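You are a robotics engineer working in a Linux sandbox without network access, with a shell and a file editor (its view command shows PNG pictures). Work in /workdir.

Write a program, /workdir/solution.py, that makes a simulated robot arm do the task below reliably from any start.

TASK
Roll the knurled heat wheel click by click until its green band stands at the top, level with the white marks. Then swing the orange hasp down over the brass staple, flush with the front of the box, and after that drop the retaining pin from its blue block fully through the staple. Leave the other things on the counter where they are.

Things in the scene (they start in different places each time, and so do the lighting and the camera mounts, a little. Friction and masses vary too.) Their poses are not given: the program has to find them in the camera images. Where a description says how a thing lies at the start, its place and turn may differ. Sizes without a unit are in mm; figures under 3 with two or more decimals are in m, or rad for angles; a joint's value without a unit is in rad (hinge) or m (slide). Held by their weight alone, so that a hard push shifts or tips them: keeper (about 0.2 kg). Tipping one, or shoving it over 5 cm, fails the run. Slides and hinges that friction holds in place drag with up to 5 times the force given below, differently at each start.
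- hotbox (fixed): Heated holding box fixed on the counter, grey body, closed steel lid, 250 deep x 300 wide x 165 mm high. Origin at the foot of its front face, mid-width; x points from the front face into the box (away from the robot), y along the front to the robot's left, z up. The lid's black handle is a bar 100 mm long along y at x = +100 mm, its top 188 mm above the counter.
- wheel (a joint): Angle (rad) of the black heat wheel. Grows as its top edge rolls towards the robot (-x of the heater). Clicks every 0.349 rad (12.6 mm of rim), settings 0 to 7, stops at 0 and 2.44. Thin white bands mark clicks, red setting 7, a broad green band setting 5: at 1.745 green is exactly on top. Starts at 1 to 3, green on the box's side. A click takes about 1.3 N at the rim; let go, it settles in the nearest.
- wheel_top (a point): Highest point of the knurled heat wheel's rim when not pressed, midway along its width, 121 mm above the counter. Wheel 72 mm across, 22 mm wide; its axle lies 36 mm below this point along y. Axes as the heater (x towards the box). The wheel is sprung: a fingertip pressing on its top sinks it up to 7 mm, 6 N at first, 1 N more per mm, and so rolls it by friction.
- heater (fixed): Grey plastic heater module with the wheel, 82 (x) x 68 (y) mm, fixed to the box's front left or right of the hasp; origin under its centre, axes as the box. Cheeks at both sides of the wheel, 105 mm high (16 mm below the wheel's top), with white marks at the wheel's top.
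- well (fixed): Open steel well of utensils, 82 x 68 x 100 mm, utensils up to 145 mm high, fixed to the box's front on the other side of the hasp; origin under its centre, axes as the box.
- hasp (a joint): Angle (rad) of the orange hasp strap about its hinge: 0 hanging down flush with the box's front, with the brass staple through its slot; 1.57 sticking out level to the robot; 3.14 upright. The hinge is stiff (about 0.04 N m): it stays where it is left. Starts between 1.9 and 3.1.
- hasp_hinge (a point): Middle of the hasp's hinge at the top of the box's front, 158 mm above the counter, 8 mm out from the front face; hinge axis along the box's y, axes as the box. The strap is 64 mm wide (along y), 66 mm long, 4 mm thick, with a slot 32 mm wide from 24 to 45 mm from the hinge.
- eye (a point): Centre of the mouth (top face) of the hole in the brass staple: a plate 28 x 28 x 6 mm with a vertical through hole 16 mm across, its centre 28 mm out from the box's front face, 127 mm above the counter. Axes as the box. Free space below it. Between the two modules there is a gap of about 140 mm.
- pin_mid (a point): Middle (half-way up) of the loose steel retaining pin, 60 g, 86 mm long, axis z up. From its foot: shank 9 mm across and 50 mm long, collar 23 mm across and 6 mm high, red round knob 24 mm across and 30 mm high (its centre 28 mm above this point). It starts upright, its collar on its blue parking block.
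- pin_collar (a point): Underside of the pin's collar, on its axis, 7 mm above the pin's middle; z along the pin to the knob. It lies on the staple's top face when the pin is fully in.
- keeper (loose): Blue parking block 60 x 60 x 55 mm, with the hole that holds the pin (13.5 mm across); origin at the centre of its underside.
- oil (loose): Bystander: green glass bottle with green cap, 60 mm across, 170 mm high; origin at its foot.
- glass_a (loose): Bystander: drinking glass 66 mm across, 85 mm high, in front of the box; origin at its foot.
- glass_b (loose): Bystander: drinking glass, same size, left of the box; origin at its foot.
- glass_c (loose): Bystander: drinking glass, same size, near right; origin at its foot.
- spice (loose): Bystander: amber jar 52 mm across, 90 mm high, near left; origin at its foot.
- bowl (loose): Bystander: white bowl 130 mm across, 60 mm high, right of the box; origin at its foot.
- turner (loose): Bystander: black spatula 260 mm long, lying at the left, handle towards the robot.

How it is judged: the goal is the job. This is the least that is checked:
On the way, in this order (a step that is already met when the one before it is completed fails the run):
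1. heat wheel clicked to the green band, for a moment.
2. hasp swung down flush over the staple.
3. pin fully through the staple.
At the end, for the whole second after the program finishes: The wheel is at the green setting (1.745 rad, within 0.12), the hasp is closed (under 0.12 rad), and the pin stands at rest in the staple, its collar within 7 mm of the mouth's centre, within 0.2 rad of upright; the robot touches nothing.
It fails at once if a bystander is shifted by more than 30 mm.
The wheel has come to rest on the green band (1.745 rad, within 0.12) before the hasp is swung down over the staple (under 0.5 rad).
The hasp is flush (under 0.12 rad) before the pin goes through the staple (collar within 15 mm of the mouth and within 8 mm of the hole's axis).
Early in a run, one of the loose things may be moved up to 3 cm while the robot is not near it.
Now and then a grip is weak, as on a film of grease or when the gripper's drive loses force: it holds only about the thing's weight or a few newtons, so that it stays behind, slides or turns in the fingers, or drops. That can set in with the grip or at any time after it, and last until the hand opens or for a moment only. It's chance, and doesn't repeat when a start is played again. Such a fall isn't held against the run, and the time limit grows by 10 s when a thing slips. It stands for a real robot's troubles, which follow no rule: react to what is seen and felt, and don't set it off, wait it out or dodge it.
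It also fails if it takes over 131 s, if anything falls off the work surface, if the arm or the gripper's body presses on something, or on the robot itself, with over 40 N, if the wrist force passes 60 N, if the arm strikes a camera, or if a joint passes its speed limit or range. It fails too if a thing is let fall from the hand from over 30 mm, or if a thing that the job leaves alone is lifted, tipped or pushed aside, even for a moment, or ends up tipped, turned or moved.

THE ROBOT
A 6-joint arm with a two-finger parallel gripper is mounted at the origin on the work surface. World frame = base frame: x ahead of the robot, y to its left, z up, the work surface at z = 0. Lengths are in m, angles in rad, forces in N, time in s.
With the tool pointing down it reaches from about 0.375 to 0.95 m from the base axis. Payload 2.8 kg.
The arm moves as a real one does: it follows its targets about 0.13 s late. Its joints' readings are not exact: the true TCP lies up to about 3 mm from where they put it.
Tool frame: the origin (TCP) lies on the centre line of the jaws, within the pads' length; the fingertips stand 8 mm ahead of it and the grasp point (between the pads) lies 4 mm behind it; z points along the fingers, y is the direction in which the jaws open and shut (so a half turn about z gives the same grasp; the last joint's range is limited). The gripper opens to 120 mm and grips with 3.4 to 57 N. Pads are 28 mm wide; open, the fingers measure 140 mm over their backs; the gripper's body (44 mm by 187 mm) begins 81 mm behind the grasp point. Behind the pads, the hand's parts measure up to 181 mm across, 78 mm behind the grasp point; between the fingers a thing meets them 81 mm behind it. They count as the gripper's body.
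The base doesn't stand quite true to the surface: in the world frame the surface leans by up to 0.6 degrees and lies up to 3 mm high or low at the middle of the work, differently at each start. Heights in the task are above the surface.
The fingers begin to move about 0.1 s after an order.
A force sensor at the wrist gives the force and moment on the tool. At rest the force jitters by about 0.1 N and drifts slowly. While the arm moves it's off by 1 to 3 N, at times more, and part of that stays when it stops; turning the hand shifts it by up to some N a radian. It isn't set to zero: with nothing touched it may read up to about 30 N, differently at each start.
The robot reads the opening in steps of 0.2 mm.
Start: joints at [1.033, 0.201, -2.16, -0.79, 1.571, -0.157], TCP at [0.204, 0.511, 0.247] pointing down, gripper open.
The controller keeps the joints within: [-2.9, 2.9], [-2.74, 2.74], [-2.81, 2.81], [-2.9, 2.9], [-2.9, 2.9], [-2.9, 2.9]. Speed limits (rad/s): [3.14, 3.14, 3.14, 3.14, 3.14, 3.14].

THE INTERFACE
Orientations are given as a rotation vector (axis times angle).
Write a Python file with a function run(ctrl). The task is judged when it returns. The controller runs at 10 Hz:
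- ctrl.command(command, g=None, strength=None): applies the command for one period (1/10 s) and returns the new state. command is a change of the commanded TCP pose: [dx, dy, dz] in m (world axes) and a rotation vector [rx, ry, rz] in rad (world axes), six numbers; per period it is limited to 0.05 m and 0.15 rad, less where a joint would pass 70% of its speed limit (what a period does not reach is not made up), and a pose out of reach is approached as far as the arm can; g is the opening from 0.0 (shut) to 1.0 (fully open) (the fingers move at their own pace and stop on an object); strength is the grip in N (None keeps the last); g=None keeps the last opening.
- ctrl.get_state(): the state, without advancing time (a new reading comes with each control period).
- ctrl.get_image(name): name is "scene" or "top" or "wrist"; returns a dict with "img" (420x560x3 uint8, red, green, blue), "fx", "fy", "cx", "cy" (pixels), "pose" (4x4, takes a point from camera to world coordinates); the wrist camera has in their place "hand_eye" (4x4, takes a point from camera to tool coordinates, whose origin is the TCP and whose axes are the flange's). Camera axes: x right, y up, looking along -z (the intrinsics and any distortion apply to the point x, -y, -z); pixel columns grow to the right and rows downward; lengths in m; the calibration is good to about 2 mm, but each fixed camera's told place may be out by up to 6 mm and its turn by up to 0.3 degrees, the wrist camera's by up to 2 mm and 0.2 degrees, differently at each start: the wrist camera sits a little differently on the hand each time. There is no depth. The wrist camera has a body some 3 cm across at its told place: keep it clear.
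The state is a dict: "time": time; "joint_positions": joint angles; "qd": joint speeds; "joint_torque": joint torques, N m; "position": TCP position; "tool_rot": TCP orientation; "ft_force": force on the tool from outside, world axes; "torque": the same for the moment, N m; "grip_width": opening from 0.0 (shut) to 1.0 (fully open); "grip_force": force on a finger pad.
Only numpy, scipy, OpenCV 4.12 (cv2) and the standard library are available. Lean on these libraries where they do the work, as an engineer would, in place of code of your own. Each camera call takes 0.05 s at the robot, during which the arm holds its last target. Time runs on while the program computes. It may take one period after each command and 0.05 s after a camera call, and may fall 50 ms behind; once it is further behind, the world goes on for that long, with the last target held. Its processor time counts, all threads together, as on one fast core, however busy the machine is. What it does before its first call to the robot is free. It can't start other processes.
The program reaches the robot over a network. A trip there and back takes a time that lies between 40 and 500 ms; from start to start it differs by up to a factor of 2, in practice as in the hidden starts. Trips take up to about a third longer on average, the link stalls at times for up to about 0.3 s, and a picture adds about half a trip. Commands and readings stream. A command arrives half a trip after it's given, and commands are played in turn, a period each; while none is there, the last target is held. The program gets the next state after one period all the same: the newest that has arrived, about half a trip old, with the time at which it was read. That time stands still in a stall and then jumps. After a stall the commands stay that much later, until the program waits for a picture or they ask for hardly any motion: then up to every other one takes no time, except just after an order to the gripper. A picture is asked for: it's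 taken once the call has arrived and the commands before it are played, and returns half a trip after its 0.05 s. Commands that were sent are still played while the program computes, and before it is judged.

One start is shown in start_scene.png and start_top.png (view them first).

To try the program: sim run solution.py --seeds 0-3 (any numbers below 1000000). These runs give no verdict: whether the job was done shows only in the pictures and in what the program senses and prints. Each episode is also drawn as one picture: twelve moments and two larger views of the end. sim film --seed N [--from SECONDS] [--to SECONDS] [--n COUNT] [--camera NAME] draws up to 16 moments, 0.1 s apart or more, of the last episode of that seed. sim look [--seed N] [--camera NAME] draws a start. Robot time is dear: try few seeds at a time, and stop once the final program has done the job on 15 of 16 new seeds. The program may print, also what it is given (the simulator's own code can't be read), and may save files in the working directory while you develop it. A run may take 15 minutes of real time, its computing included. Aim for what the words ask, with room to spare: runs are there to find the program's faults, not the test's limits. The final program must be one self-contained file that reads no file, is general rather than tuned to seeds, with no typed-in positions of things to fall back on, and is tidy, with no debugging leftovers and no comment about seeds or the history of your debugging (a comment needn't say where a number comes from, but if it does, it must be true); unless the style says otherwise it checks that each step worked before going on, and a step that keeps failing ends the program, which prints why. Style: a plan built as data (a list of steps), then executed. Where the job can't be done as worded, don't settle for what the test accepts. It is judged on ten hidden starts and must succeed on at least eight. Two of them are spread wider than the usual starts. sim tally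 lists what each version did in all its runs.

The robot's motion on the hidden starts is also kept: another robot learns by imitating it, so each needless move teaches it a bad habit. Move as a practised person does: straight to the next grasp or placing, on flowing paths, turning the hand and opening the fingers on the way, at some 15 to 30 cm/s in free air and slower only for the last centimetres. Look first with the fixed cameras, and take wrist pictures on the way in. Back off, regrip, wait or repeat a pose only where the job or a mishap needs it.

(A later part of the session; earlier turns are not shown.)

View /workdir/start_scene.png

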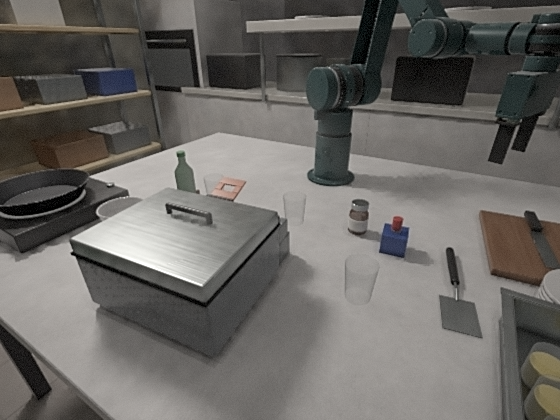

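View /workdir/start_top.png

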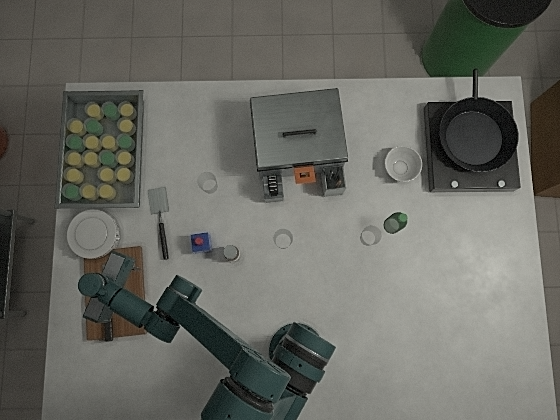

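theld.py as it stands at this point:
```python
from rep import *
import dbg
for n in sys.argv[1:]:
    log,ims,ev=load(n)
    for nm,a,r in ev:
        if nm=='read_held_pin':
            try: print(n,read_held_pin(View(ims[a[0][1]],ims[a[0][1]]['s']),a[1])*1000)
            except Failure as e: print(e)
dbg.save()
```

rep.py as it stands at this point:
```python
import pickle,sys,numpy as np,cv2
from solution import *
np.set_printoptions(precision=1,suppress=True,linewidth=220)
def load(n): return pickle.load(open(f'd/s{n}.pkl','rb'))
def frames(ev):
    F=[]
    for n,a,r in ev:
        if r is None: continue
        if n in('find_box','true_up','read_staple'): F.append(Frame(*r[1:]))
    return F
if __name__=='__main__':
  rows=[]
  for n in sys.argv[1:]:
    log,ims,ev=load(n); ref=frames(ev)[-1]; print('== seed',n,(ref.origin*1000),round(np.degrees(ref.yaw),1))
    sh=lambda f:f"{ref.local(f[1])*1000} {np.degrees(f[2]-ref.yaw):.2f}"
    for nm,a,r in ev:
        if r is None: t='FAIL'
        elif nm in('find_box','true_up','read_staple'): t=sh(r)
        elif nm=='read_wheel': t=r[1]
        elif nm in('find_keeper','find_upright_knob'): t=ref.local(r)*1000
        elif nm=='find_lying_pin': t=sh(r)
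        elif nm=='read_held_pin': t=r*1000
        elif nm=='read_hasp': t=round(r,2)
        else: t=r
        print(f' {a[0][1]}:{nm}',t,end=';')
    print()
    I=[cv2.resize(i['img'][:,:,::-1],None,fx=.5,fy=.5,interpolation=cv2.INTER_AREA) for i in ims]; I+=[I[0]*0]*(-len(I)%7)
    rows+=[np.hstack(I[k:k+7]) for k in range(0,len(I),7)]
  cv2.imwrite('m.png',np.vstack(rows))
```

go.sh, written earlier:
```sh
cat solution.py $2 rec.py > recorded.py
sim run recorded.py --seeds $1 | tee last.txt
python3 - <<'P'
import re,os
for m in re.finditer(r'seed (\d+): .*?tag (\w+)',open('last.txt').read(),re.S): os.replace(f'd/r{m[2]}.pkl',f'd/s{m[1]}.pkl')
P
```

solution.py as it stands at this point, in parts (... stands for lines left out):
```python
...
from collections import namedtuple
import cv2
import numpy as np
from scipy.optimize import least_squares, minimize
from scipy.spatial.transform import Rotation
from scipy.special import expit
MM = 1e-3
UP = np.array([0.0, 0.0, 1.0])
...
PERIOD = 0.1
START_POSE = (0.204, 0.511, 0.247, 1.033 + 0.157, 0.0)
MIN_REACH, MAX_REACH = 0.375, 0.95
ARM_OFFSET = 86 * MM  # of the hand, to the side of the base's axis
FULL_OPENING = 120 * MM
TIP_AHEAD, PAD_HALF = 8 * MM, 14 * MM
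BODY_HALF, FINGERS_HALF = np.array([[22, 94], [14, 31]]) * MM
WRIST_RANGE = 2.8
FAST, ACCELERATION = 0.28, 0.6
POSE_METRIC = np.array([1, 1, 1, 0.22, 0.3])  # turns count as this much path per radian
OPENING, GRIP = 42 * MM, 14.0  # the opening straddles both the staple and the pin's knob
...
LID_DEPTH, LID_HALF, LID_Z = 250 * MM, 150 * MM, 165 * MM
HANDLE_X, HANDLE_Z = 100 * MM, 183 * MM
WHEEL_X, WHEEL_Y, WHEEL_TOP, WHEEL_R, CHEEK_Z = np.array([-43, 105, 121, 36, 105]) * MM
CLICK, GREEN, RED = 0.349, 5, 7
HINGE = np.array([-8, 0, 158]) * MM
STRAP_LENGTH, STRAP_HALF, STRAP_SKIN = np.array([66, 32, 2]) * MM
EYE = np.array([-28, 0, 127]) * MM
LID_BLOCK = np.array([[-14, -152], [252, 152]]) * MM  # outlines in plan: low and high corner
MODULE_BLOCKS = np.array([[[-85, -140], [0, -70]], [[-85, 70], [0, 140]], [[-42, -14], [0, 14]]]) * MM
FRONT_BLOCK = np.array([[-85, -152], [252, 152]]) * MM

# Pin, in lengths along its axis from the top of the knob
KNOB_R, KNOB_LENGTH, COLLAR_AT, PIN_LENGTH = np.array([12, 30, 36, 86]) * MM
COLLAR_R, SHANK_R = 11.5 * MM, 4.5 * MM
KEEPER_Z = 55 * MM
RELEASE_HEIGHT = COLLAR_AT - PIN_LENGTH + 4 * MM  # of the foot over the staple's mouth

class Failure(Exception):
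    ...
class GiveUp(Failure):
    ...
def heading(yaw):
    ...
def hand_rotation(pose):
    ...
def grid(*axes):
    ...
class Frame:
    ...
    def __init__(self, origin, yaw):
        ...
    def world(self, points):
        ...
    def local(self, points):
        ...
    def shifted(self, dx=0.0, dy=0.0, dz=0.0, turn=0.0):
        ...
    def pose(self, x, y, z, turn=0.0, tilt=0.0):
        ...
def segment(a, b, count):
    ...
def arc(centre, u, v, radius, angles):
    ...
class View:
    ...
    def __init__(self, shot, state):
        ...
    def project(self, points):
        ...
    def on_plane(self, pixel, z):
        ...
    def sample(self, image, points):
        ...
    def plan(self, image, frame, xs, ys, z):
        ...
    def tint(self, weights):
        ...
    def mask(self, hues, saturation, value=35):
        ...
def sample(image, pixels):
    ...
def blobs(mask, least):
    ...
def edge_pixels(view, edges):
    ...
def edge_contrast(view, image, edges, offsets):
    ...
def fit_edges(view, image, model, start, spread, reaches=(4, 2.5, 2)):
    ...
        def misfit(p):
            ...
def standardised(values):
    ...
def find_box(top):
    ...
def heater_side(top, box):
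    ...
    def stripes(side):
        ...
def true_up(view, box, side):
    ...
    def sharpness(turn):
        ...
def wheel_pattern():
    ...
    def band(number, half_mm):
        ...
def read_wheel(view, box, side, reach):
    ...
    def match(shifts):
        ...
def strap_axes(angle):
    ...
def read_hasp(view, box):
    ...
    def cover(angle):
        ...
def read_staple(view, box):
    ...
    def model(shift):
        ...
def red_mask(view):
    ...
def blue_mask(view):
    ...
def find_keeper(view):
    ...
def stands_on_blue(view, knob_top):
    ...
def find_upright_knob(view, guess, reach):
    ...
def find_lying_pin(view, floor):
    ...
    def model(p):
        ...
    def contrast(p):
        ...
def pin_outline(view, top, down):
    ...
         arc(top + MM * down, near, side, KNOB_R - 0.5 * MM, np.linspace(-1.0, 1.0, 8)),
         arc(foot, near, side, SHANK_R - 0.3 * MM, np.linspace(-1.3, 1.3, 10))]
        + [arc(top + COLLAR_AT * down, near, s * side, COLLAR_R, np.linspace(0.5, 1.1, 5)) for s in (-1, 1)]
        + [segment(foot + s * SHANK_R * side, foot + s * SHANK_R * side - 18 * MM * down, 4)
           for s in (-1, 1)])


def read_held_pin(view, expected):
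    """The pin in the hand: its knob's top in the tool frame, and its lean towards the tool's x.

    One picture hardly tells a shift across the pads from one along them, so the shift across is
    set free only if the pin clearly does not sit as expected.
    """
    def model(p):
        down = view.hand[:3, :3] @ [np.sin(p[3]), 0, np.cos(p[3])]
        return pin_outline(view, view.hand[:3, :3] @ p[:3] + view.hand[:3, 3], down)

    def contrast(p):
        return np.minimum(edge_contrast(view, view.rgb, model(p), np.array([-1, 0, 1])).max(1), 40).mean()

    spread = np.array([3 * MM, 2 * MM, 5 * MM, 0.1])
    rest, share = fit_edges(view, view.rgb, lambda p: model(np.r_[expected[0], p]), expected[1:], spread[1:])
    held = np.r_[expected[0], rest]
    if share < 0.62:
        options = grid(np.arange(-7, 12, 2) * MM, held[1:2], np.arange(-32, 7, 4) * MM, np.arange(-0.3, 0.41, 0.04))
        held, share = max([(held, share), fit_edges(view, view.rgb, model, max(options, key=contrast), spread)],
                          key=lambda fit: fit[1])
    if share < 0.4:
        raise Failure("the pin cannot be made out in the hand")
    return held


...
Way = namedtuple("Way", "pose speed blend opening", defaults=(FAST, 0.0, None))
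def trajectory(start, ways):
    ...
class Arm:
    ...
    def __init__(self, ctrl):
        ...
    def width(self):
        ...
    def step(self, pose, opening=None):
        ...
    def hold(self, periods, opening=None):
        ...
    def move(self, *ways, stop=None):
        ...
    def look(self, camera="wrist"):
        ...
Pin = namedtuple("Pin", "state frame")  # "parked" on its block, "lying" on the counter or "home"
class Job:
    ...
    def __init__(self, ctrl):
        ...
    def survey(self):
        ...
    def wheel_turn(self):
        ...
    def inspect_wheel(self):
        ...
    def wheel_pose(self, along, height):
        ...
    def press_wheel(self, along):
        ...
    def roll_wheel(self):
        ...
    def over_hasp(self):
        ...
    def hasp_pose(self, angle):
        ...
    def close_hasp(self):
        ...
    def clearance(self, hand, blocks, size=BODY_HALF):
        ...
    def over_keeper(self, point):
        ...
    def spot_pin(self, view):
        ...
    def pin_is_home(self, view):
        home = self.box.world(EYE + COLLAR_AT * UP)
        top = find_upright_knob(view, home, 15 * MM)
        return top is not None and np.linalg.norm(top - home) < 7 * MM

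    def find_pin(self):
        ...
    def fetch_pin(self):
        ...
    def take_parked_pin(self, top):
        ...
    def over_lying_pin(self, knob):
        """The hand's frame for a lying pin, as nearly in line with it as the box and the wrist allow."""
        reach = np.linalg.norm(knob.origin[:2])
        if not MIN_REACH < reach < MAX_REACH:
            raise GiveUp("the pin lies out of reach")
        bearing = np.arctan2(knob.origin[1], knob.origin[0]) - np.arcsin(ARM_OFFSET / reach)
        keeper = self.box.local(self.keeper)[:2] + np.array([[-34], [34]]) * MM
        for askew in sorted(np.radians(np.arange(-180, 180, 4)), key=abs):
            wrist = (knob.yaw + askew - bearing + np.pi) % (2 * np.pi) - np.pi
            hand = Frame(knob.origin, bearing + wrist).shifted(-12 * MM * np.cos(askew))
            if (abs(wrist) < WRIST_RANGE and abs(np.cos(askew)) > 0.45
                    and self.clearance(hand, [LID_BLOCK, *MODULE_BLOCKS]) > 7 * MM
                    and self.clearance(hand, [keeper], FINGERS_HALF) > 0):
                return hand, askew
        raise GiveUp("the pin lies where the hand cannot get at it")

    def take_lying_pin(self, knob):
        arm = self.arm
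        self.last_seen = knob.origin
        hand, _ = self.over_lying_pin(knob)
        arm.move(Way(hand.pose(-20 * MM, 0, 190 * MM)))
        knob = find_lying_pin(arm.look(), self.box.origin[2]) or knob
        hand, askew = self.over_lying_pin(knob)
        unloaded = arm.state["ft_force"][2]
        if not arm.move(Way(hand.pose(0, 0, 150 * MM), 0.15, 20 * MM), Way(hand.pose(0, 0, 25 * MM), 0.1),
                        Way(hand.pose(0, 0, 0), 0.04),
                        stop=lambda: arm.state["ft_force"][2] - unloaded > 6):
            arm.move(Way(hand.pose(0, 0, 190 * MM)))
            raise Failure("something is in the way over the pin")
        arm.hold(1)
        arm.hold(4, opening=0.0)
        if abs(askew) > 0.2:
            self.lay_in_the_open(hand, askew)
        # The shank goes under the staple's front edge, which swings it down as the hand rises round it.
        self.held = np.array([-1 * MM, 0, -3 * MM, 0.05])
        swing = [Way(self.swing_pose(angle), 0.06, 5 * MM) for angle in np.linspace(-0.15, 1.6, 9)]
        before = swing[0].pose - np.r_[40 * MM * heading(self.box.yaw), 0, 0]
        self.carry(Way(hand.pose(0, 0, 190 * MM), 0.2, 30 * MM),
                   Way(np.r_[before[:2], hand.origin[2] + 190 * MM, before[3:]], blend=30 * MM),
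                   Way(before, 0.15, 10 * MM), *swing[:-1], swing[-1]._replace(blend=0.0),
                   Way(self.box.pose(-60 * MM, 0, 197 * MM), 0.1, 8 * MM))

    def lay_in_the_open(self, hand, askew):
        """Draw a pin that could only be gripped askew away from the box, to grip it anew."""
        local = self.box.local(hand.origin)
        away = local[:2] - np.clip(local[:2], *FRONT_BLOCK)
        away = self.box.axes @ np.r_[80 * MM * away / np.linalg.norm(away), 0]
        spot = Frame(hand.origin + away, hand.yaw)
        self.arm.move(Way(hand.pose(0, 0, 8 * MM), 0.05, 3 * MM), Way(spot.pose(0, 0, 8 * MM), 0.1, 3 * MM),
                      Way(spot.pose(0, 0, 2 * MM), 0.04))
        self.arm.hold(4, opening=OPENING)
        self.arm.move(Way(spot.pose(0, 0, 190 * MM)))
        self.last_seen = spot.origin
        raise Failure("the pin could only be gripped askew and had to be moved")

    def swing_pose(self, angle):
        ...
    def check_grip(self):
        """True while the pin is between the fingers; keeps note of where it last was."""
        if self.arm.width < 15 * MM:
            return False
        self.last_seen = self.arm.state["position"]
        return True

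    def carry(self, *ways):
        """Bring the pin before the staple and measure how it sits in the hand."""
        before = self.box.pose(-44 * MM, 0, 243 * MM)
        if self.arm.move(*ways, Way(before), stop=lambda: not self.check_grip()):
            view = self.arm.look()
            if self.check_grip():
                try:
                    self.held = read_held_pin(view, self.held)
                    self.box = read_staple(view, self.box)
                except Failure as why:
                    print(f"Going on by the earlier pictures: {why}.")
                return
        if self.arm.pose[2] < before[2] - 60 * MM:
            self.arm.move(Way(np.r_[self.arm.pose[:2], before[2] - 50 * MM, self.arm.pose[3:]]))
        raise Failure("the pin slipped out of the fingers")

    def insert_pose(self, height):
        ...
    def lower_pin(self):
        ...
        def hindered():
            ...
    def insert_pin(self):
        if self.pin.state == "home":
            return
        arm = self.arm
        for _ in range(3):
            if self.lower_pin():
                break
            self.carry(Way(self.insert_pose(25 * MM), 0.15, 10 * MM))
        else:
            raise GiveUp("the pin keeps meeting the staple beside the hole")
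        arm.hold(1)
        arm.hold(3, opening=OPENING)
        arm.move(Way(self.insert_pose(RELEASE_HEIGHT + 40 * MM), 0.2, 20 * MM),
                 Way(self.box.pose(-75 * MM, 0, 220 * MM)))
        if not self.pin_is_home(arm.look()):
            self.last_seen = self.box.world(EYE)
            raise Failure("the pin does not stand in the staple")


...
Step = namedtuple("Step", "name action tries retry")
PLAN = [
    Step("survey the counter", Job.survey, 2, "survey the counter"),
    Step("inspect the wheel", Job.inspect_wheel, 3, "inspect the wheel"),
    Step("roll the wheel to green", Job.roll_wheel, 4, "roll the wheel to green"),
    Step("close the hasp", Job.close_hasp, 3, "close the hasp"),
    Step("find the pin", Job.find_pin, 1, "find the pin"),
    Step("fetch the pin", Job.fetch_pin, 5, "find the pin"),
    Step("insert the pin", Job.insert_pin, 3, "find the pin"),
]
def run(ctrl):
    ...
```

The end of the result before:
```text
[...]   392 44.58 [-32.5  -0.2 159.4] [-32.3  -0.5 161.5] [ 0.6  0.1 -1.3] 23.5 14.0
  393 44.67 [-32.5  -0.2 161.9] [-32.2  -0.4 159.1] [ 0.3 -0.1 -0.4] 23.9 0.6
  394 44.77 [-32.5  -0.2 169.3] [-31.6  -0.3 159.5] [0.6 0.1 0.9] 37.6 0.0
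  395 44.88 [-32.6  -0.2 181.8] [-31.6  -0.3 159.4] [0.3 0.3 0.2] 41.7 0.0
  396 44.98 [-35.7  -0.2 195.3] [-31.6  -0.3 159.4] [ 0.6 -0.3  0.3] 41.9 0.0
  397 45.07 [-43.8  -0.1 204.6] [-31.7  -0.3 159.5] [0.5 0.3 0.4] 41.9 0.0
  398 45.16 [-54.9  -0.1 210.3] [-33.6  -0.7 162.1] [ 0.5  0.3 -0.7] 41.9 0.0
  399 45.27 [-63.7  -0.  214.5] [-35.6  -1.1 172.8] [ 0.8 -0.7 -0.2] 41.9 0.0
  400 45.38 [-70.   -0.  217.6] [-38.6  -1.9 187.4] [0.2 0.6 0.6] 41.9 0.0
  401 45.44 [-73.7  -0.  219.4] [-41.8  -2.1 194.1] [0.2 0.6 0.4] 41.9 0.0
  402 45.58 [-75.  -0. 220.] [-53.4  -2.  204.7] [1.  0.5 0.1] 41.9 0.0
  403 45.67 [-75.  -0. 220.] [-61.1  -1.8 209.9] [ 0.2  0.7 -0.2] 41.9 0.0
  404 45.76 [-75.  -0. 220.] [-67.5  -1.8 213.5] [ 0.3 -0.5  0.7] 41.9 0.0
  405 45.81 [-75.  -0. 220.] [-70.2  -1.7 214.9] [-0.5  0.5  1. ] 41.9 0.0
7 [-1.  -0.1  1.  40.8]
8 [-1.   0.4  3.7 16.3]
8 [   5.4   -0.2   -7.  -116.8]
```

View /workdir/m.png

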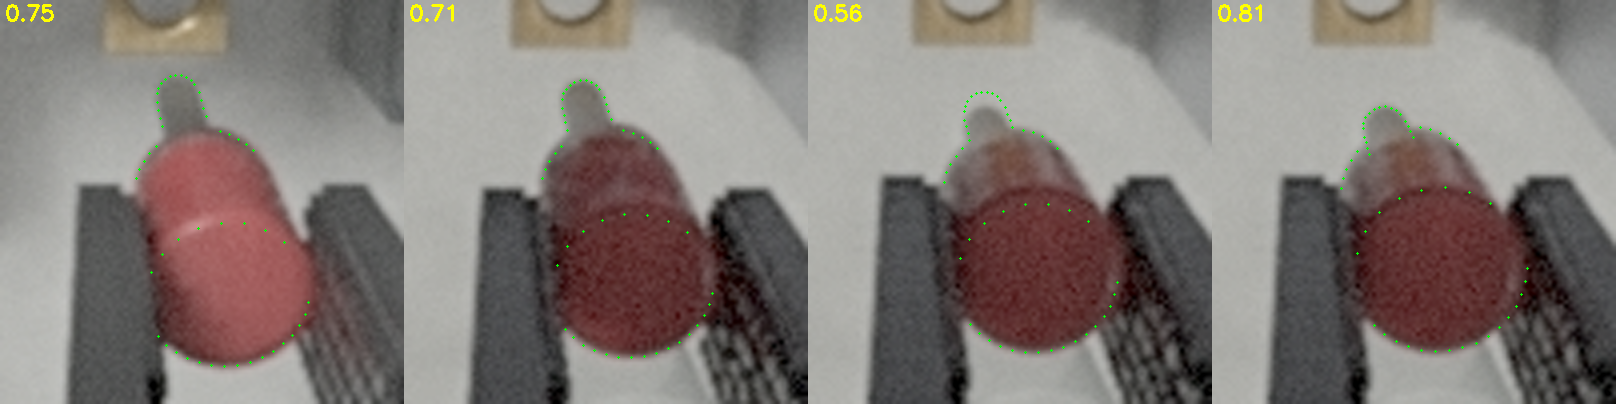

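```bash
cd /workdir; python3 - <<'E'
s=open('solution.py').read()
def rep(a,b):
    global s
    assert s.count(a)==1,a
    s=s.replace(a,b)
rep("def read_held_pin(view, expected):","def read_held_pin(view, expected, shifted):")
rep("set free only if the pin clearly does not sit as expected.","set free only if the pin is known to have shifted or clearly does not sit as expected.")
a=s.index("    rest, share = fit_edges"); b=s.index("    if share < 0.4:\n        raise Failure(\"the pin cannot")
s=s[:a]+'''    rest, share = fit_edges(view, view.rgb, lambda p: model(np.r_[expected[0], p]), expected[1:], spread[1:])
    held = np.r_[expected[0], rest]
    if shifted or share < 0.62:
        options = grid(np.arange(-7, 12, 2) * MM, held[1:2], np.arange(-32, 7, 4) * MM,
                       np.arange(-0.3, 0.41, 0.04))
        free, free_share = fit_edges(view, view.rgb, model, max(options, key=contrast), spread)
        if shifted or free_share > share:
            held, share = free, free_share
'''+s[b:]
rep("    def carry(self, *ways):","    def carry(self, *ways, shifted=False):")
rep("read_held_pin(view, self.held)","read_held_pin(view, self.held, shifted)")
rep("0.1, 8 * MM))\n\n    def lay","0.1, 8 * MM), shifted=True)\n\n    def lay")
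rep("self.carry(Way(self.insert_pose(25 * MM), 0.15, 10 * MM))","self.carry(Way(self.insert_pose(25 * MM), 0.15, 10 * MM), shifted=True)")
rep("np.array([-1 * MM, 0, -3 * MM, 0.05])","np.array([1 * MM, 0, -3 * MM, 0.05])")
rep("return top is not None and np.linalg.norm(top - home) < 7 * MM","return top is not None and np.linalg.norm((top - home) * [1, 1, 0.5]) < 7 * MM")
rep('''        """The hand's frame for a lying pin, as nearly in line with it as the box and the wrist allow."""''',
'''        """The hand's frame for a lying pin, and whether that is the proper grip: in line, on the knob."""''')
rep('''        for askew in sorted(np.radians(np.arange(-180, 180, 4)), key=abs):
''','''        for along, askew in grid([0, 45 * MM], sorted(np.radians(np.arange(-180, 180, 4)), key=abs)):
''')
rep("hand = Frame(knob.origin, bearing + wrist).shifted(-12 * MM * np.cos(askew))","hand = Frame(knob.world([along - 12 * MM, 0, 0]), bearing + wrist)")
rep("[0, 45 * MM], sorted","[0, 60 * MM], sorted")
rep("return hand, askew","return hand, along == 0 and abs(askew) < 0.2")
rep("hand, askew = self.over","hand, proper = self.over")
rep("if abs(askew) > 0.2:\n            self.lay_in_the_open(hand, askew)","if not proper:\n            self.lay_in_the_open(hand)")
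rep('''    def lay_in_the_open(self, hand, askew):
        """Draw a pin that could only be gripped askew away from the box, to grip it anew."""
        local = self.box.local(hand.origin)
        away = local[:2] - np.clip(local[:2], *FRONT_BLOCK)
''','''    def lay_in_the_open(self, hand):
        """Draw a pin that allowed no proper grip away from the box, to grip it anew."""
        local = self.box.local(hand.origin)
        away = local[:2] - np.clip(local[:2], *LID_BLOCK)
''')
rep("FRONT_BLOCK = np.array([[-85, -152], [252, 152]]) * MM\n","")
rep("the pin could only be gripped askew and had to be moved","the pin had to be drawn clear of the box first")
rep("80 * MM * away","70 * MM * away")
open('solution.py','w').write(s)
E
sed -i 's/,a\[1\])\*1000/,a[1],True)*1000/' theld.py; python3 theld.py 7 8; bash go.sh 6 drop.py; python3 rep.py 6
```

View /workdir/m.png

```text
7 [ 2.6 -0.7 -4.8  9.6]
8 [  3.   -0.3  -2.7 -10.1]
8 [   5.4   -0.2   -7.  -116.8]
seed 6: ran (54.79 s, 1.03 s of it while the program computed)
  peaks (forces smoothed over 0.04 s; joint_speed as a share of its limit): {'wrist_N': 8.83, 'joint_speed': 0.42}
  printed:
    Could not fetch the pin: the pin slipped out of the fingers. Trying again.
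    Could not fetch the pin: the pin had to be drawn clear of the box first. Trying again.
    Done: the wheel is on green, the hasp is shut and the pin stands in the staple.
    tag 042f5868
seed 6 drawn, picture: /workdir/pics/film_22_6.png
1 run
== seed 6 [660.1   8.7   1.2] 3.4
 0:find_box [-0.4  1.7 -1.2] -0.95; 0:heater_side 1; 0:find_keeper [-204.2 -298.3   40.1]; 1:read_wheel 2; 1:true_up [-0.3 -0.2 -1.2] 0.10; 1:read_hasp 1.96; 2:read_wheel 5; 2:true_up [-1.4 -0.   0. ] 0.00; 2:read_hasp 2.02; 3:read_hasp 0.0; 3:read_staple [-0.5 -0.8  0. ] 0.00; 3:read_hasp 0.0; 4:find_upright_knob [-198.1 -299.5   90. ]; 5:find_upright_knob FAIL; 5:find_upright_knob FAIL; 5:find_lying_pin [-108.7 -131.4   12. ] 243.20; 6:find_lying_pin [-106.2 -127.3   12. ] 243.08; 7:find_upright_knob FAIL; 7:find_upright_knob FAIL; 7:find_lying_pin [-176.8 -141.6   12. ] 239.22; 8:find_lying_pin [-174.9 -138.9   12. ] 238.69; 9:read_held_pin [  3.4   0.7  -5.1 -24.7]; 9:read_staple [0. 0. 0.] 0.00; 10:find_upright_knob [-26.1  -0.6 163.4];
```

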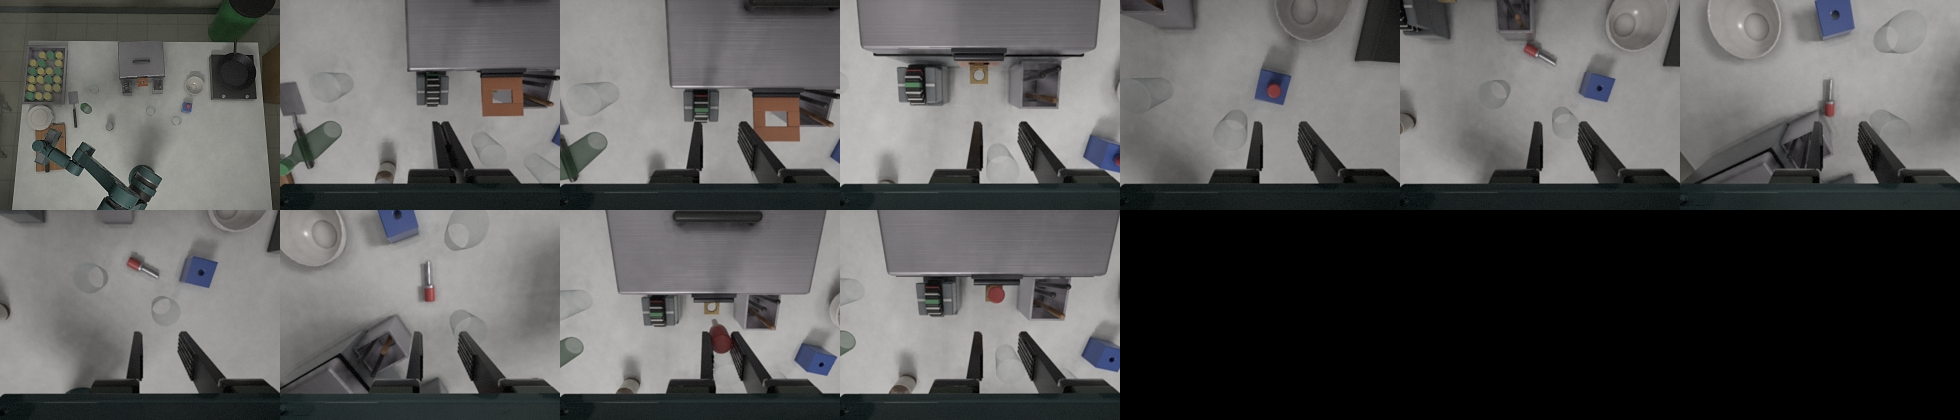

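```bash
cd /workdir; sed -n '1,70p;445,800p' solution.py; python3 - <<'E'
import re
s=open('/workdir/solution.py').read()
for n in set(re.findall(r'\b[A-Z][A-Z_]{2,}\b',s))|set(re.findall(r'def (\w+)',s)):
    if len(re.findall(r'\b'+n+r'\b',s))<2: print('unused',n)
E
```

```text
"""Set the heat wheel to green, close the hasp and drop the retaining pin through the staple.

A hand pose is (x, y, z, yaw, tilt): yaw is the heading of the tool's x axis (the camera's side),
and a positive tilt points the fingers towards that heading. Lengths are in m, angles in rad.
"""
from collections import namedtuple

import cv2
import numpy as np
from scipy.optimize import least_squares, minimize
from scipy.spatial.transform import Rotation
from scipy.special import expit

MM = 1e-3
UP = np.array([0.0, 0.0, 1.0])

# Robot
PERIOD = 0.1
START_POSE = (0.204, 0.511, 0.247, 1.033 + 0.157, 0.0)
MIN_REACH, MAX_REACH = 0.375, 0.95
ARM_OFFSET = 86 * MM  # of the hand, to the side of the base's axis
FULL_OPENING = 120 * MM
TIP_AHEAD, PAD_HALF = 8 * MM, 14 * MM
BODY_HALF, FINGERS_HALF = np.array([[22, 94], [14, 31]]) * MM
WRIST_RANGE = 2.8
FAST, ACCELERATION = 0.28, 0.6
POSE_METRIC = np.array([1, 1, 1, 0.22, 0.3])  # turns count as this much path per radian
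OPENING, GRIP = 42 * MM, 14.0  # the opening straddles both the staple and the pin's knob

# Box, in its own frame
LID_DEPTH, LID_HALF, LID_Z = 250 * MM, 150 * MM, 165 * MM
HANDLE_X, HANDLE_Z = 100 * MM, 183 * MM
WHEEL_X, WHEEL_Y, WHEEL_TOP, WHEEL_R, CHEEK_Z = np.array([-43, 105, 121, 36, 105]) * MM
CLICK, GREEN, RED = 0.349, 5, 7
HINGE = np.array([-8, 0, 158]) * MM
STRAP_LENGTH, STRAP_HALF, STRAP_SKIN = np.array([66, 32, 2]) * MM
EYE = np.array([-28, 0, 127]) * MM
LID_BLOCK = np.array([[-14, -152], [252, 152]]) * MM  # outlines in plan: low and high corner
MODULE_BLOCKS = np.array([[[-85, -140], [0, -70]], [[-85, 70], [0, 140]], [[-42, -14], [0, 14]]]) * MM

# Pin, in lengths along its axis from the top of the knob
KNOB_R, KNOB_LENGTH, COLLAR_AT, PIN_LENGTH = np.array([12, 30, 36, 86]) * MM
COLLAR_R, SHANK_R = 11.5 * MM, 4.5 * MM
KEEPER_Z = 55 * MM
RELEASE_HEIGHT = COLLAR_AT - PIN_LENGTH + 4 * MM  # of the foot over the staple's mouth


class Failure(Exception):
    """The present step did not work; the message says why."""


class GiveUp(Failure):
    """A failure that trying again will not mend."""


# ---------------------------------------------------------------- geometry

def heading(yaw):
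    return np.array([np.cos(yaw), np.sin(yaw), 0.0])


def hand_rotation(pose):
    return Rotation.from_euler("ZYX", [pose[3], -pose[4], np.pi])


def grid(*axes):
    return np.stack(np.meshgrid(*axes, indexing="ij"), -1).reshape(-1, len(axes))


class Frame:

# The pose to pass, the speed on the way to it, how far its corner may be cut, and the opening
# to order as the hand sets out for it.
Way = namedtuple("Way", "pose speed blend opening", defaults=(FAST, 0.0, None))


def trajectory(start, ways):
    """(pose, opening) for each period along a path with rounded corners and limited acceleration."""
    corners = np.array([start] + [way.pose for way in ways]) * POSE_METRIC
    legs = np.diff(corners, axis=0)
    lengths = np.linalg.norm(legs, axis=1) + 1e-9
    path, leg_of = [corners[:1]], [0]
    for i, way in enumerate(ways):
        last = i == len(ways) - 1
        cut = 0 if last else min(way.blend, lengths[i] / 2, lengths[i + 1] / 2)
        enter = corners[i + 1] - cut * legs[i] / lengths[i]
        count = int(np.linalg.norm(enter - path[-1][-1]) / MM) + 2
        path.append(np.linspace(path[-1][-1], enter, count + 1)[1:])
        leg_of += [i] * count
        if cut:
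            leave = corners[i + 1] + cut * legs[i + 1] / lengths[i + 1]
            t = np.linspace(0, 1, 21)[1:, None]
            path.append((1 - t) ** 2 * enter + 2 * t * (1 - t) * corners[i + 1] + t ** 2 * leave)
            leg_of += [i] * 10 + [i + 1] * 10
    path, leg_of = np.concatenate(path), np.array(leg_of)
    distinct = np.r_[True, np.linalg.norm(np.diff(path, axis=0), axis=1) > 1e-7]
    path, leg_of = path[distinct], leg_of[distinct]
    if len(path) < 3:
        return [(ways[-1].pose, ways[-1].opening)]

    steps = np.diff(path, axis=0)
    ds = np.linalg.norm(steps, axis=1)
    bend = np.linalg.norm(np.diff(steps / ds[:, None], axis=0), axis=1) / ((ds[1:] + ds[:-1]) / 2)
    speed = np.array([way.speed for way in ways])[leg_of]
    speed = np.minimum(speed, np.r_[0, np.sqrt(1.5 * ACCELERATION / (bend + 1e-6)), 0])
    for i in range(len(ds)):
        speed[i + 1] = min(speed[i + 1], np.sqrt(speed[i] ** 2 + 2 * ACCELERATION * ds[i]))
    for i in reversed(range(len(ds))):
        speed[i] = min(speed[i], np.sqrt(speed[i + 1] ** 2 + 1.4 * ACCELERATION * ds[i]))
    times = np.r_[0, np.cumsum(2 * ds / (speed[1:] + speed[:-1]))]
    ticks = np.linspace(0, times[-1], int(np.ceil(times[-1] / PERIOD)) + 1)[1:]
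    poses = np.column_stack([np.interp(ticks, times, column) for column in path.T]) / POSE_METRIC
    return [(pose, ways[leg].opening) for pose, leg in zip(poses, leg_of[np.searchsorted(times, ticks)])]


class Arm:
    """Keeps the commanded pose and streams motions to the controller."""

    def __init__(self, ctrl):
        self.ctrl, self.pose, self.state = ctrl, np.array(START_POSE), ctrl.get_state()
        self.opening = None

    @property
    def width(self):
        return self.state["grip_width"] * FULL_OPENING

    def step(self, pose, opening=None):
        turn = (hand_rotation(pose) * hand_rotation(self.pose).inv()).as_rotvec()
        change = np.r_[pose[:3] - self.pose[:3], turn]
        if opening is None or opening == self.opening:
            self.state = self.ctrl.command(change)
        else:
            self.state, self.opening = self.ctrl.command(change, opening / FULL_OPENING, GRIP), opening
        self.pose = np.array(pose)

    def hold(self, periods, opening=None):
        for _ in range(periods):
            self.step(self.pose, opening)

    def move(self, *ways, stop=None):
        """Follow the ways; returns False if stop() ended the motion early."""
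        for pose, opening in trajectory(self.pose, ways):
            stride = pose - self.pose
            self.step(pose, opening)
            if stop and stop():
                speed = np.linalg.norm(stride * POSE_METRIC) / PERIOD
                for slower in np.arange(speed - 0.08, 0, -0.08):
                    self.step(self.pose + stride * slower / speed)
                return False
        return True

    def look(self, camera="wrist"):
        if camera == "wrist":
            self.hold(3)  # the arm trails its targets and must be still for the picture
        shot = self.ctrl.get_image(camera)
        self.state = self.ctrl.get_state()
        return View(shot, self.state)


# ---------------------------------------------------------------- the job

Pin = namedtuple("Pin", "state frame")  # "parked" on its block, "lying" on the counter or "home"


class Job:
    """What is known of the scene, and the steps that act on it. A step raises Failure if it fails."""

    def __init__(self, ctrl):
        self.arm = Arm(ctrl)
        self.box = self.side = self.setting = self.hasp = None
        self.keeper = self.pin = self.held = self.last_seen = None

    def survey(self):
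        top = self.arm.look("top")
        self.box = find_box(top)
        self.side = heater_side(top, self.box)
        self.keeper = find_keeper(top)
        if self.keeper is None:
            self.keeper = find_keeper(self.arm.look("scene"))
        if self.keeper is None:
            raise Failure("the blue block is not in sight")

    # The wheel

    @property
    def wheel_turn(self):
        """At the wheel the hand stands askew, so that its long body clears the raised hasp."""
        return -self.side * np.pi / 4

    def inspect_wheel(self):
        above = self.box.pose(WHEEL_X - 25 * MM, self.side * WHEEL_Y, 250 * MM)
        self.arm.move(Way(above, opening=0.0))
        view = self.arm.look()
        try:
            box, self.setting = read_wheel(view, self.box, self.side, 24 * MM)
        except Failure:
            self.side = -self.side
            raise
        self.box = true_up(view, box, self.side)
        self.hasp = read_hasp(view, self.box)

    def wheel_pose(self, along, height):
        """The shut fingertips at a height over the rim, their middle this far from the wheel's top."""
        overhang = max(abs(along) - 15 * MM, 0)
        rim = WHEEL_TOP - WHEEL_R + np.sqrt(WHEEL_R ** 2 - overhang ** 2)
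        return self.box.pose(WHEEL_X + along, self.side * WHEEL_Y, rim + TIP_AHEAD + height, self.wheel_turn)

    def press_wheel(self, along):
        """Lower the fingertips until the wheel is felt, and take the box's height from that."""
        arm = self.arm
        arm.move(Way(self.wheel_pose(min(along, 8 * MM), 45 * MM), blend=25 * MM, opening=0.0),
                 Way(self.wheel_pose(along, 10 * MM), 0.2), Way(self.wheel_pose(along, 6 * MM), 0.04))
        expected = self.wheel_pose(along, 0)[2]
        unloaded, free = [], expected + 6 * MM
        for _ in range(60):
            z, force = arm.state["position"][2], arm.state["ft_force"][2]
            if z > expected + 7 * MM or not unloaded:
                unloaded.append(force)
            elif force - np.median(unloaded) > 2.8:
                self.box = self.box.shifted(dz=min(z + 0.4 * MM, free) - expected)
                return
            free = min(free, z)
            if free < expected - 10 * MM:
                break
            # Readings come late: never order more than the wheel's travel past the last free height.
            lower = max(arm.pose[2] - 0.9 * MM, free - 5.5 * MM)
            arm.step(np.r_[arm.pose[:2], lower, arm.pose[3:]])
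        arm.move(Way(self.wheel_pose(along, 60 * MM)))
        raise Failure("the wheel was not felt under the fingertips")

    def roll_wheel(self):
        if self.setting != GREEN:
            travel = np.clip(GREEN - self.setting, -2, 4) * CLICK * WHEEL_R
            first = min(travel / 2, 17 * MM)
            self.press_wheel(first)
            stroke = [Way(self.wheel_pose(along, -3 * MM), 0.04, 3 * MM)
                      for along in np.linspace(first, first - travel, 7)[1:]]
            ways = stroke[:-1] + [stroke[-1]._replace(blend=0.0),
                                  Way(self.wheel_pose(first - travel, 35 * MM), 0.15, 20 * MM)]
        else:
            ways = []
        beside = self.box.pose(WHEEL_X, self.side * 85 * MM, self.over_hasp())
        self.arm.move(*ways, Way(beside, opening=OPENING))
        view = self.arm.look()
        box, self.setting = read_wheel(view, self.box, self.side, 8 * MM)
        self.box = true_up(view, box, self.side)
        self.hasp = read_hasp(view, self.box)
        if self.setting != GREEN:
            raise Failure(f"the wheel rests at setting {self.setting}, not at the green band")

    # The hasp

    def over_hasp(self):
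        """Height of the TCP at which the fingertips pass over the strap."""
        return max(HINGE[2] - STRAP_LENGTH * np.cos(self.hasp) + TIP_AHEAD + 18 * MM, 215 * MM)

    def hasp_pose(self, angle):
        """Both fingertips on the strap's rails: behind it, then on top of it, then in front of it."""
        along, out = strap_axes(angle)
        tilt = 0.16 * np.clip(1 - angle / 1.5, 0, 1)  # keeps the fingers off the hinge
        edge = PAD_HALF * np.sin(np.clip(2.5 * (angle - np.pi / 2), -np.pi / 2, np.pi / 2))
        tcp = HINGE + 52 * MM * along + STRAP_SKIN * out
        tcp += edge * np.array([np.cos(tilt), 0, np.sin(tilt)])
        tcp += TIP_AHEAD * np.array([-np.sin(tilt), 0, np.cos(tilt)])
        return self.box.pose(*tcp, tilt=tilt)

    def close_hasp(self):
        first = self.hasp + 0.3
        angles = np.linspace(first, 0.15, int(first / 0.15) + 1)
        entry = self.hasp_pose(first)
        over = np.r_[entry[:2], max(self.box.origin[2] + self.over_hasp(), entry[2]), entry[3:]]
        toward_pin = np.clip(self.box.local(self.keeper)[1], -25 * MM, 25 * MM)
        self.arm.move(*([Way(over, blend=15 * MM)] if first > 1.2 else []),
                      *[Way(self.hasp_pose(angle), 0.13, 10 * MM) for angle in angles],
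                      Way(self.hasp_pose(0.0), 0.03))
        self.arm.hold(1)
        self.arm.move(Way(self.box.pose(-60 * MM, 0, 125 * MM, tilt=0.16), blend=20 * MM),
                      Way(self.box.pose(-100 * MM, toward_pin, 195 * MM, tilt=0.16)))
        view = self.arm.look()
        self.hasp = read_hasp(view, self.box)
        if self.hasp < 0.5:
            self.box = read_staple(view, self.box)
            self.hasp = read_hasp(view, self.box)
        if self.hasp > 0.07:
            raise Failure(f"the hasp stands {self.hasp:.2f} rad off the box's front")

    # The pin

    def clearance(self, hand, blocks, size=BODY_HALF):
        """Distance in plan between a part of the hand and blocks given in the box's frame."""
        part = grid(*[np.linspace(-half, half, 21) for half in size], [0])
        xy = self.box.local(hand.world(part))[:, :2]
        return min(np.linalg.norm(xy - np.clip(xy, *block), axis=1).min() for block in blocks)

    def over_keeper(self, point):
        """A frame at a point over the block, turned from the box's heading only to clear the box."""
        turns = sorted(np.radians(np.arange(-90, 91, 10)), key=abs)
        frames = [Frame(point, self.box.yaw + turn) for turn in turns]
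        return max(frames, key=lambda frame: min(self.clearance(frame, [LID_BLOCK]), 25 * MM))

    def spot_pin(self, view):
        """Note where the pin is, if this picture shows it."""
        floor = self.box.origin[2]
        top = find_upright_knob(view, np.r_[self.keeper[:2], floor + KEEPER_Z + COLLAR_AT], 70 * MM)
        if top is not None and stands_on_blue(view, top):
            self.keeper = top - COLLAR_AT * UP
            self.pin = Pin("parked", self.over_keeper(top))
        elif self.pin_is_home(view):
            self.pin = Pin("home", None)
        else:
            frame = find_lying_pin(view, floor)
            self.pin = frame and Pin("lying", frame)
        return self.pin

    def pin_is_home(self, view):
        home = self.box.world(EYE + COLLAR_AT * UP)
        top = find_upright_knob(view, home, 15 * MM)
        return top is not None and np.linalg.norm((top - home) * [1, 1, 0.5]) < 7 * MM

    def find_pin(self):
        """Look where the pin should be; if it was lost, also along the way it was carried."""
        floor = self.box.origin[2]
        keeper = self.over_keeper(np.r_[self.keeper[:2], floor]).pose(-25 * MM, 0, 192 * MM)
        midway = self.box.local((self.keeper + self.box.world(EYE)) / 2)
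        places = [keeper, self.box.pose(midway[0] - 120 * MM, midway[1], 300 * MM),
                  self.box.pose(-150 * MM, 0, 300 * MM)]
        if self.last_seen is not None and np.linalg.norm(self.last_seen[:2] - self.keeper[:2]) > 15 * MM:
            x, y, _ = self.box.local(self.last_seen)
            places.insert(0, self.box.pose(x - 80 * MM, y, 260 * MM))
        for place in places:
            self.arm.move(Way(place, opening=OPENING))
            if self.spot_pin(self.arm.look()):
                return
        raise Failure("the pin is nowhere to be seen")

    def fetch_pin(self):
        if self.pin.state == "parked":
            self.take_parked_pin(self.pin.frame)
        elif self.pin.state == "lying":
            self.take_lying_pin(self.pin.frame)

    def take_parked_pin(self, top):
        arm = self.arm
        # The knob is held forward of the pads' middle, so that the fingers will clear the hinge.
        self.held = np.array([5 * MM, 0, -16 * MM, 0])
        x, z = -self.held[0], self.held[2]
        arm.move(Way(top.pose(x, 0, 35 * MM), 0.2, 25 * MM), Way(top.pose(x, 0, z + 12 * MM), 0.15),
                 Way(top.pose(x, 0, z), 0.06))
        arm.hold(1)
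        arm.hold(4, opening=0.0)
        self.carry(Way(top.pose(x, 0, z + 55 * MM), 0.14), Way(top.pose(x, 0, 165 * MM), blend=50 * MM))

    def over_lying_pin(self, knob):
        """The hand's frame for a lying pin, and whether that is the proper grip: in line, on the knob."""
        reach = np.linalg.norm(knob.origin[:2])
        if not MIN_REACH < reach < MAX_REACH:
            raise GiveUp("the pin lies out of reach")
        bearing = np.arctan2(knob.origin[1], knob.origin[0]) - np.arcsin(ARM_OFFSET / reach)
        keeper = self.box.local(self.keeper)[:2] + np.array([[-34], [34]]) * MM
        for along, askew in grid([0, 60 * MM], sorted(np.radians(np.arange(-180, 180, 4)), key=abs)):
            wrist = (knob.yaw + askew - bearing + np.pi) % (2 * np.pi) - np.pi
            hand = Frame(knob.world([along - 12 * MM, 0, 0]), bearing + wrist)
            if (abs(wrist) < WRIST_RANGE and abs(np.cos(askew)) > 0.45
                    and self.clearance(hand, [LID_BLOCK, *MODULE_BLOCKS]) > 7 * MM
                    and self.clearance(hand, [keeper], FINGERS_HALF) > 0):
                return hand, along == 0 and abs(askew) < 0.2
        raise GiveUp("the pin lies where the hand cannot get at it")

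    def take_lying_pin(self, knob):
        arm = self.arm
        self.last_seen = knob.origin
        hand, _ = self.over_lying_pin(knob)
        arm.move(Way(hand.pose(-20 * MM, 0, 190 * MM)))
        knob = find_lying_pin(arm.look(), self.box.origin[2]) or knob
        hand, proper = self.over_lying_pin(knob)
        unloaded = arm.state["ft_force"][2]
        if not arm.move(Way(hand.pose(0, 0, 150 * MM), 0.15, 20 * MM), Way(hand.pose(0, 0, 25 * MM), 0.1),
                        Way(hand.pose(0, 0, 0), 0.04),
                        stop=lambda: arm.state["ft_force"][2] - unloaded > 6):
            arm.move(Way(hand.pose(0, 0, 190 * MM)))
            raise Failure("something is in the way over the pin")
        arm.hold(1)
        arm.hold(4, opening=0.0)
        if not proper:
            self.lay_in_the_open(hand)
        # The shank goes under the staple's front edge, which swings it down as the hand rises round it.
        self.held = np.array([1 * MM, 0, -3 * MM, 0.05])
        swing = [Way(self.swing_pose(angle), 0.06, 5 * MM) for angle in np.linspace(-0.15, 1.6, 9)]
        before = swing[0].pose - np.r_[40 * MM * heading(self.box.yaw), 0, 0]
        self.carry(Way(hand.pose(0, 0, 190 * MM), 0.2, 30 * MM),
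                   Way(np.r_[before[:2], hand.origin[2] + 190 * MM, before[3:]], blend=30 * MM),
                   Way(before, 0.15, 10 * MM), *swing[:-1], swing[-1]._replace(blend=0.0),
                   Way(self.box.pose(-60 * MM, 0, 197 * MM), 0.1, 8 * MM), shifted=True)

    def lay_in_the_open(self, hand):
        """Draw a pin that allowed no proper grip away from the box, to grip it anew."""
        local = self.box.local(hand.origin)
        away = local[:2] - np.clip(local[:2], *LID_BLOCK)
        away = self.box.axes @ np.r_[70 * MM * away / np.linalg.norm(away), 0]
        spot = Frame(hand.origin + away, hand.yaw)
        self.arm.move(Way(hand.pose(0, 0, 8 * MM), 0.05, 3 * MM), Way(spot.pose(0, 0, 8 * MM), 0.1, 3 * MM),
                      Way(spot.pose(0, 0, 2 * MM), 0.04))
        self.arm.hold(4, opening=OPENING)
        self.arm.move(Way(spot.pose(0, 0, 190 * MM)))
        self.last_seen = spot.origin
        raise Failure("the pin had to be drawn clear of the box first")

    def swing_pose(self, angle):
        """The held pin, this far down from level, with its shank against the staple's lower front edge."""
        down, front = np.array([np.cos(angle), 0, -np.sin(angle)]), np.array([np.sin(angle), 0, np.cos(angle)])
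        return self.box.pose(*EYE - [14 * MM, 0, 6 * MM] - 60 * MM * down - SHANK_R * front)

    def check_grip(self):
        """True while the pin is between the fingers; keeps note of where it last was."""
        if self.arm.width < 15 * MM:
            return False
        self.last_seen = self.arm.state["position"]
        return True

    def carry(self, *ways, shifted=False):
        """Bring the pin before the staple and measure how it sits in the hand."""
        before = self.box.pose(-44 * MM, 0, 243 * MM)
        if self.arm.move(*ways, Way(before), stop=lambda: not self.check_grip()):
            view = self.arm.look()
            if self.check_grip():
                try:
unused ZYX
unused TCP
unused WARP_INVERSE_MAP
unused CC_STAT_AREA
unused STRAP_HALF
```

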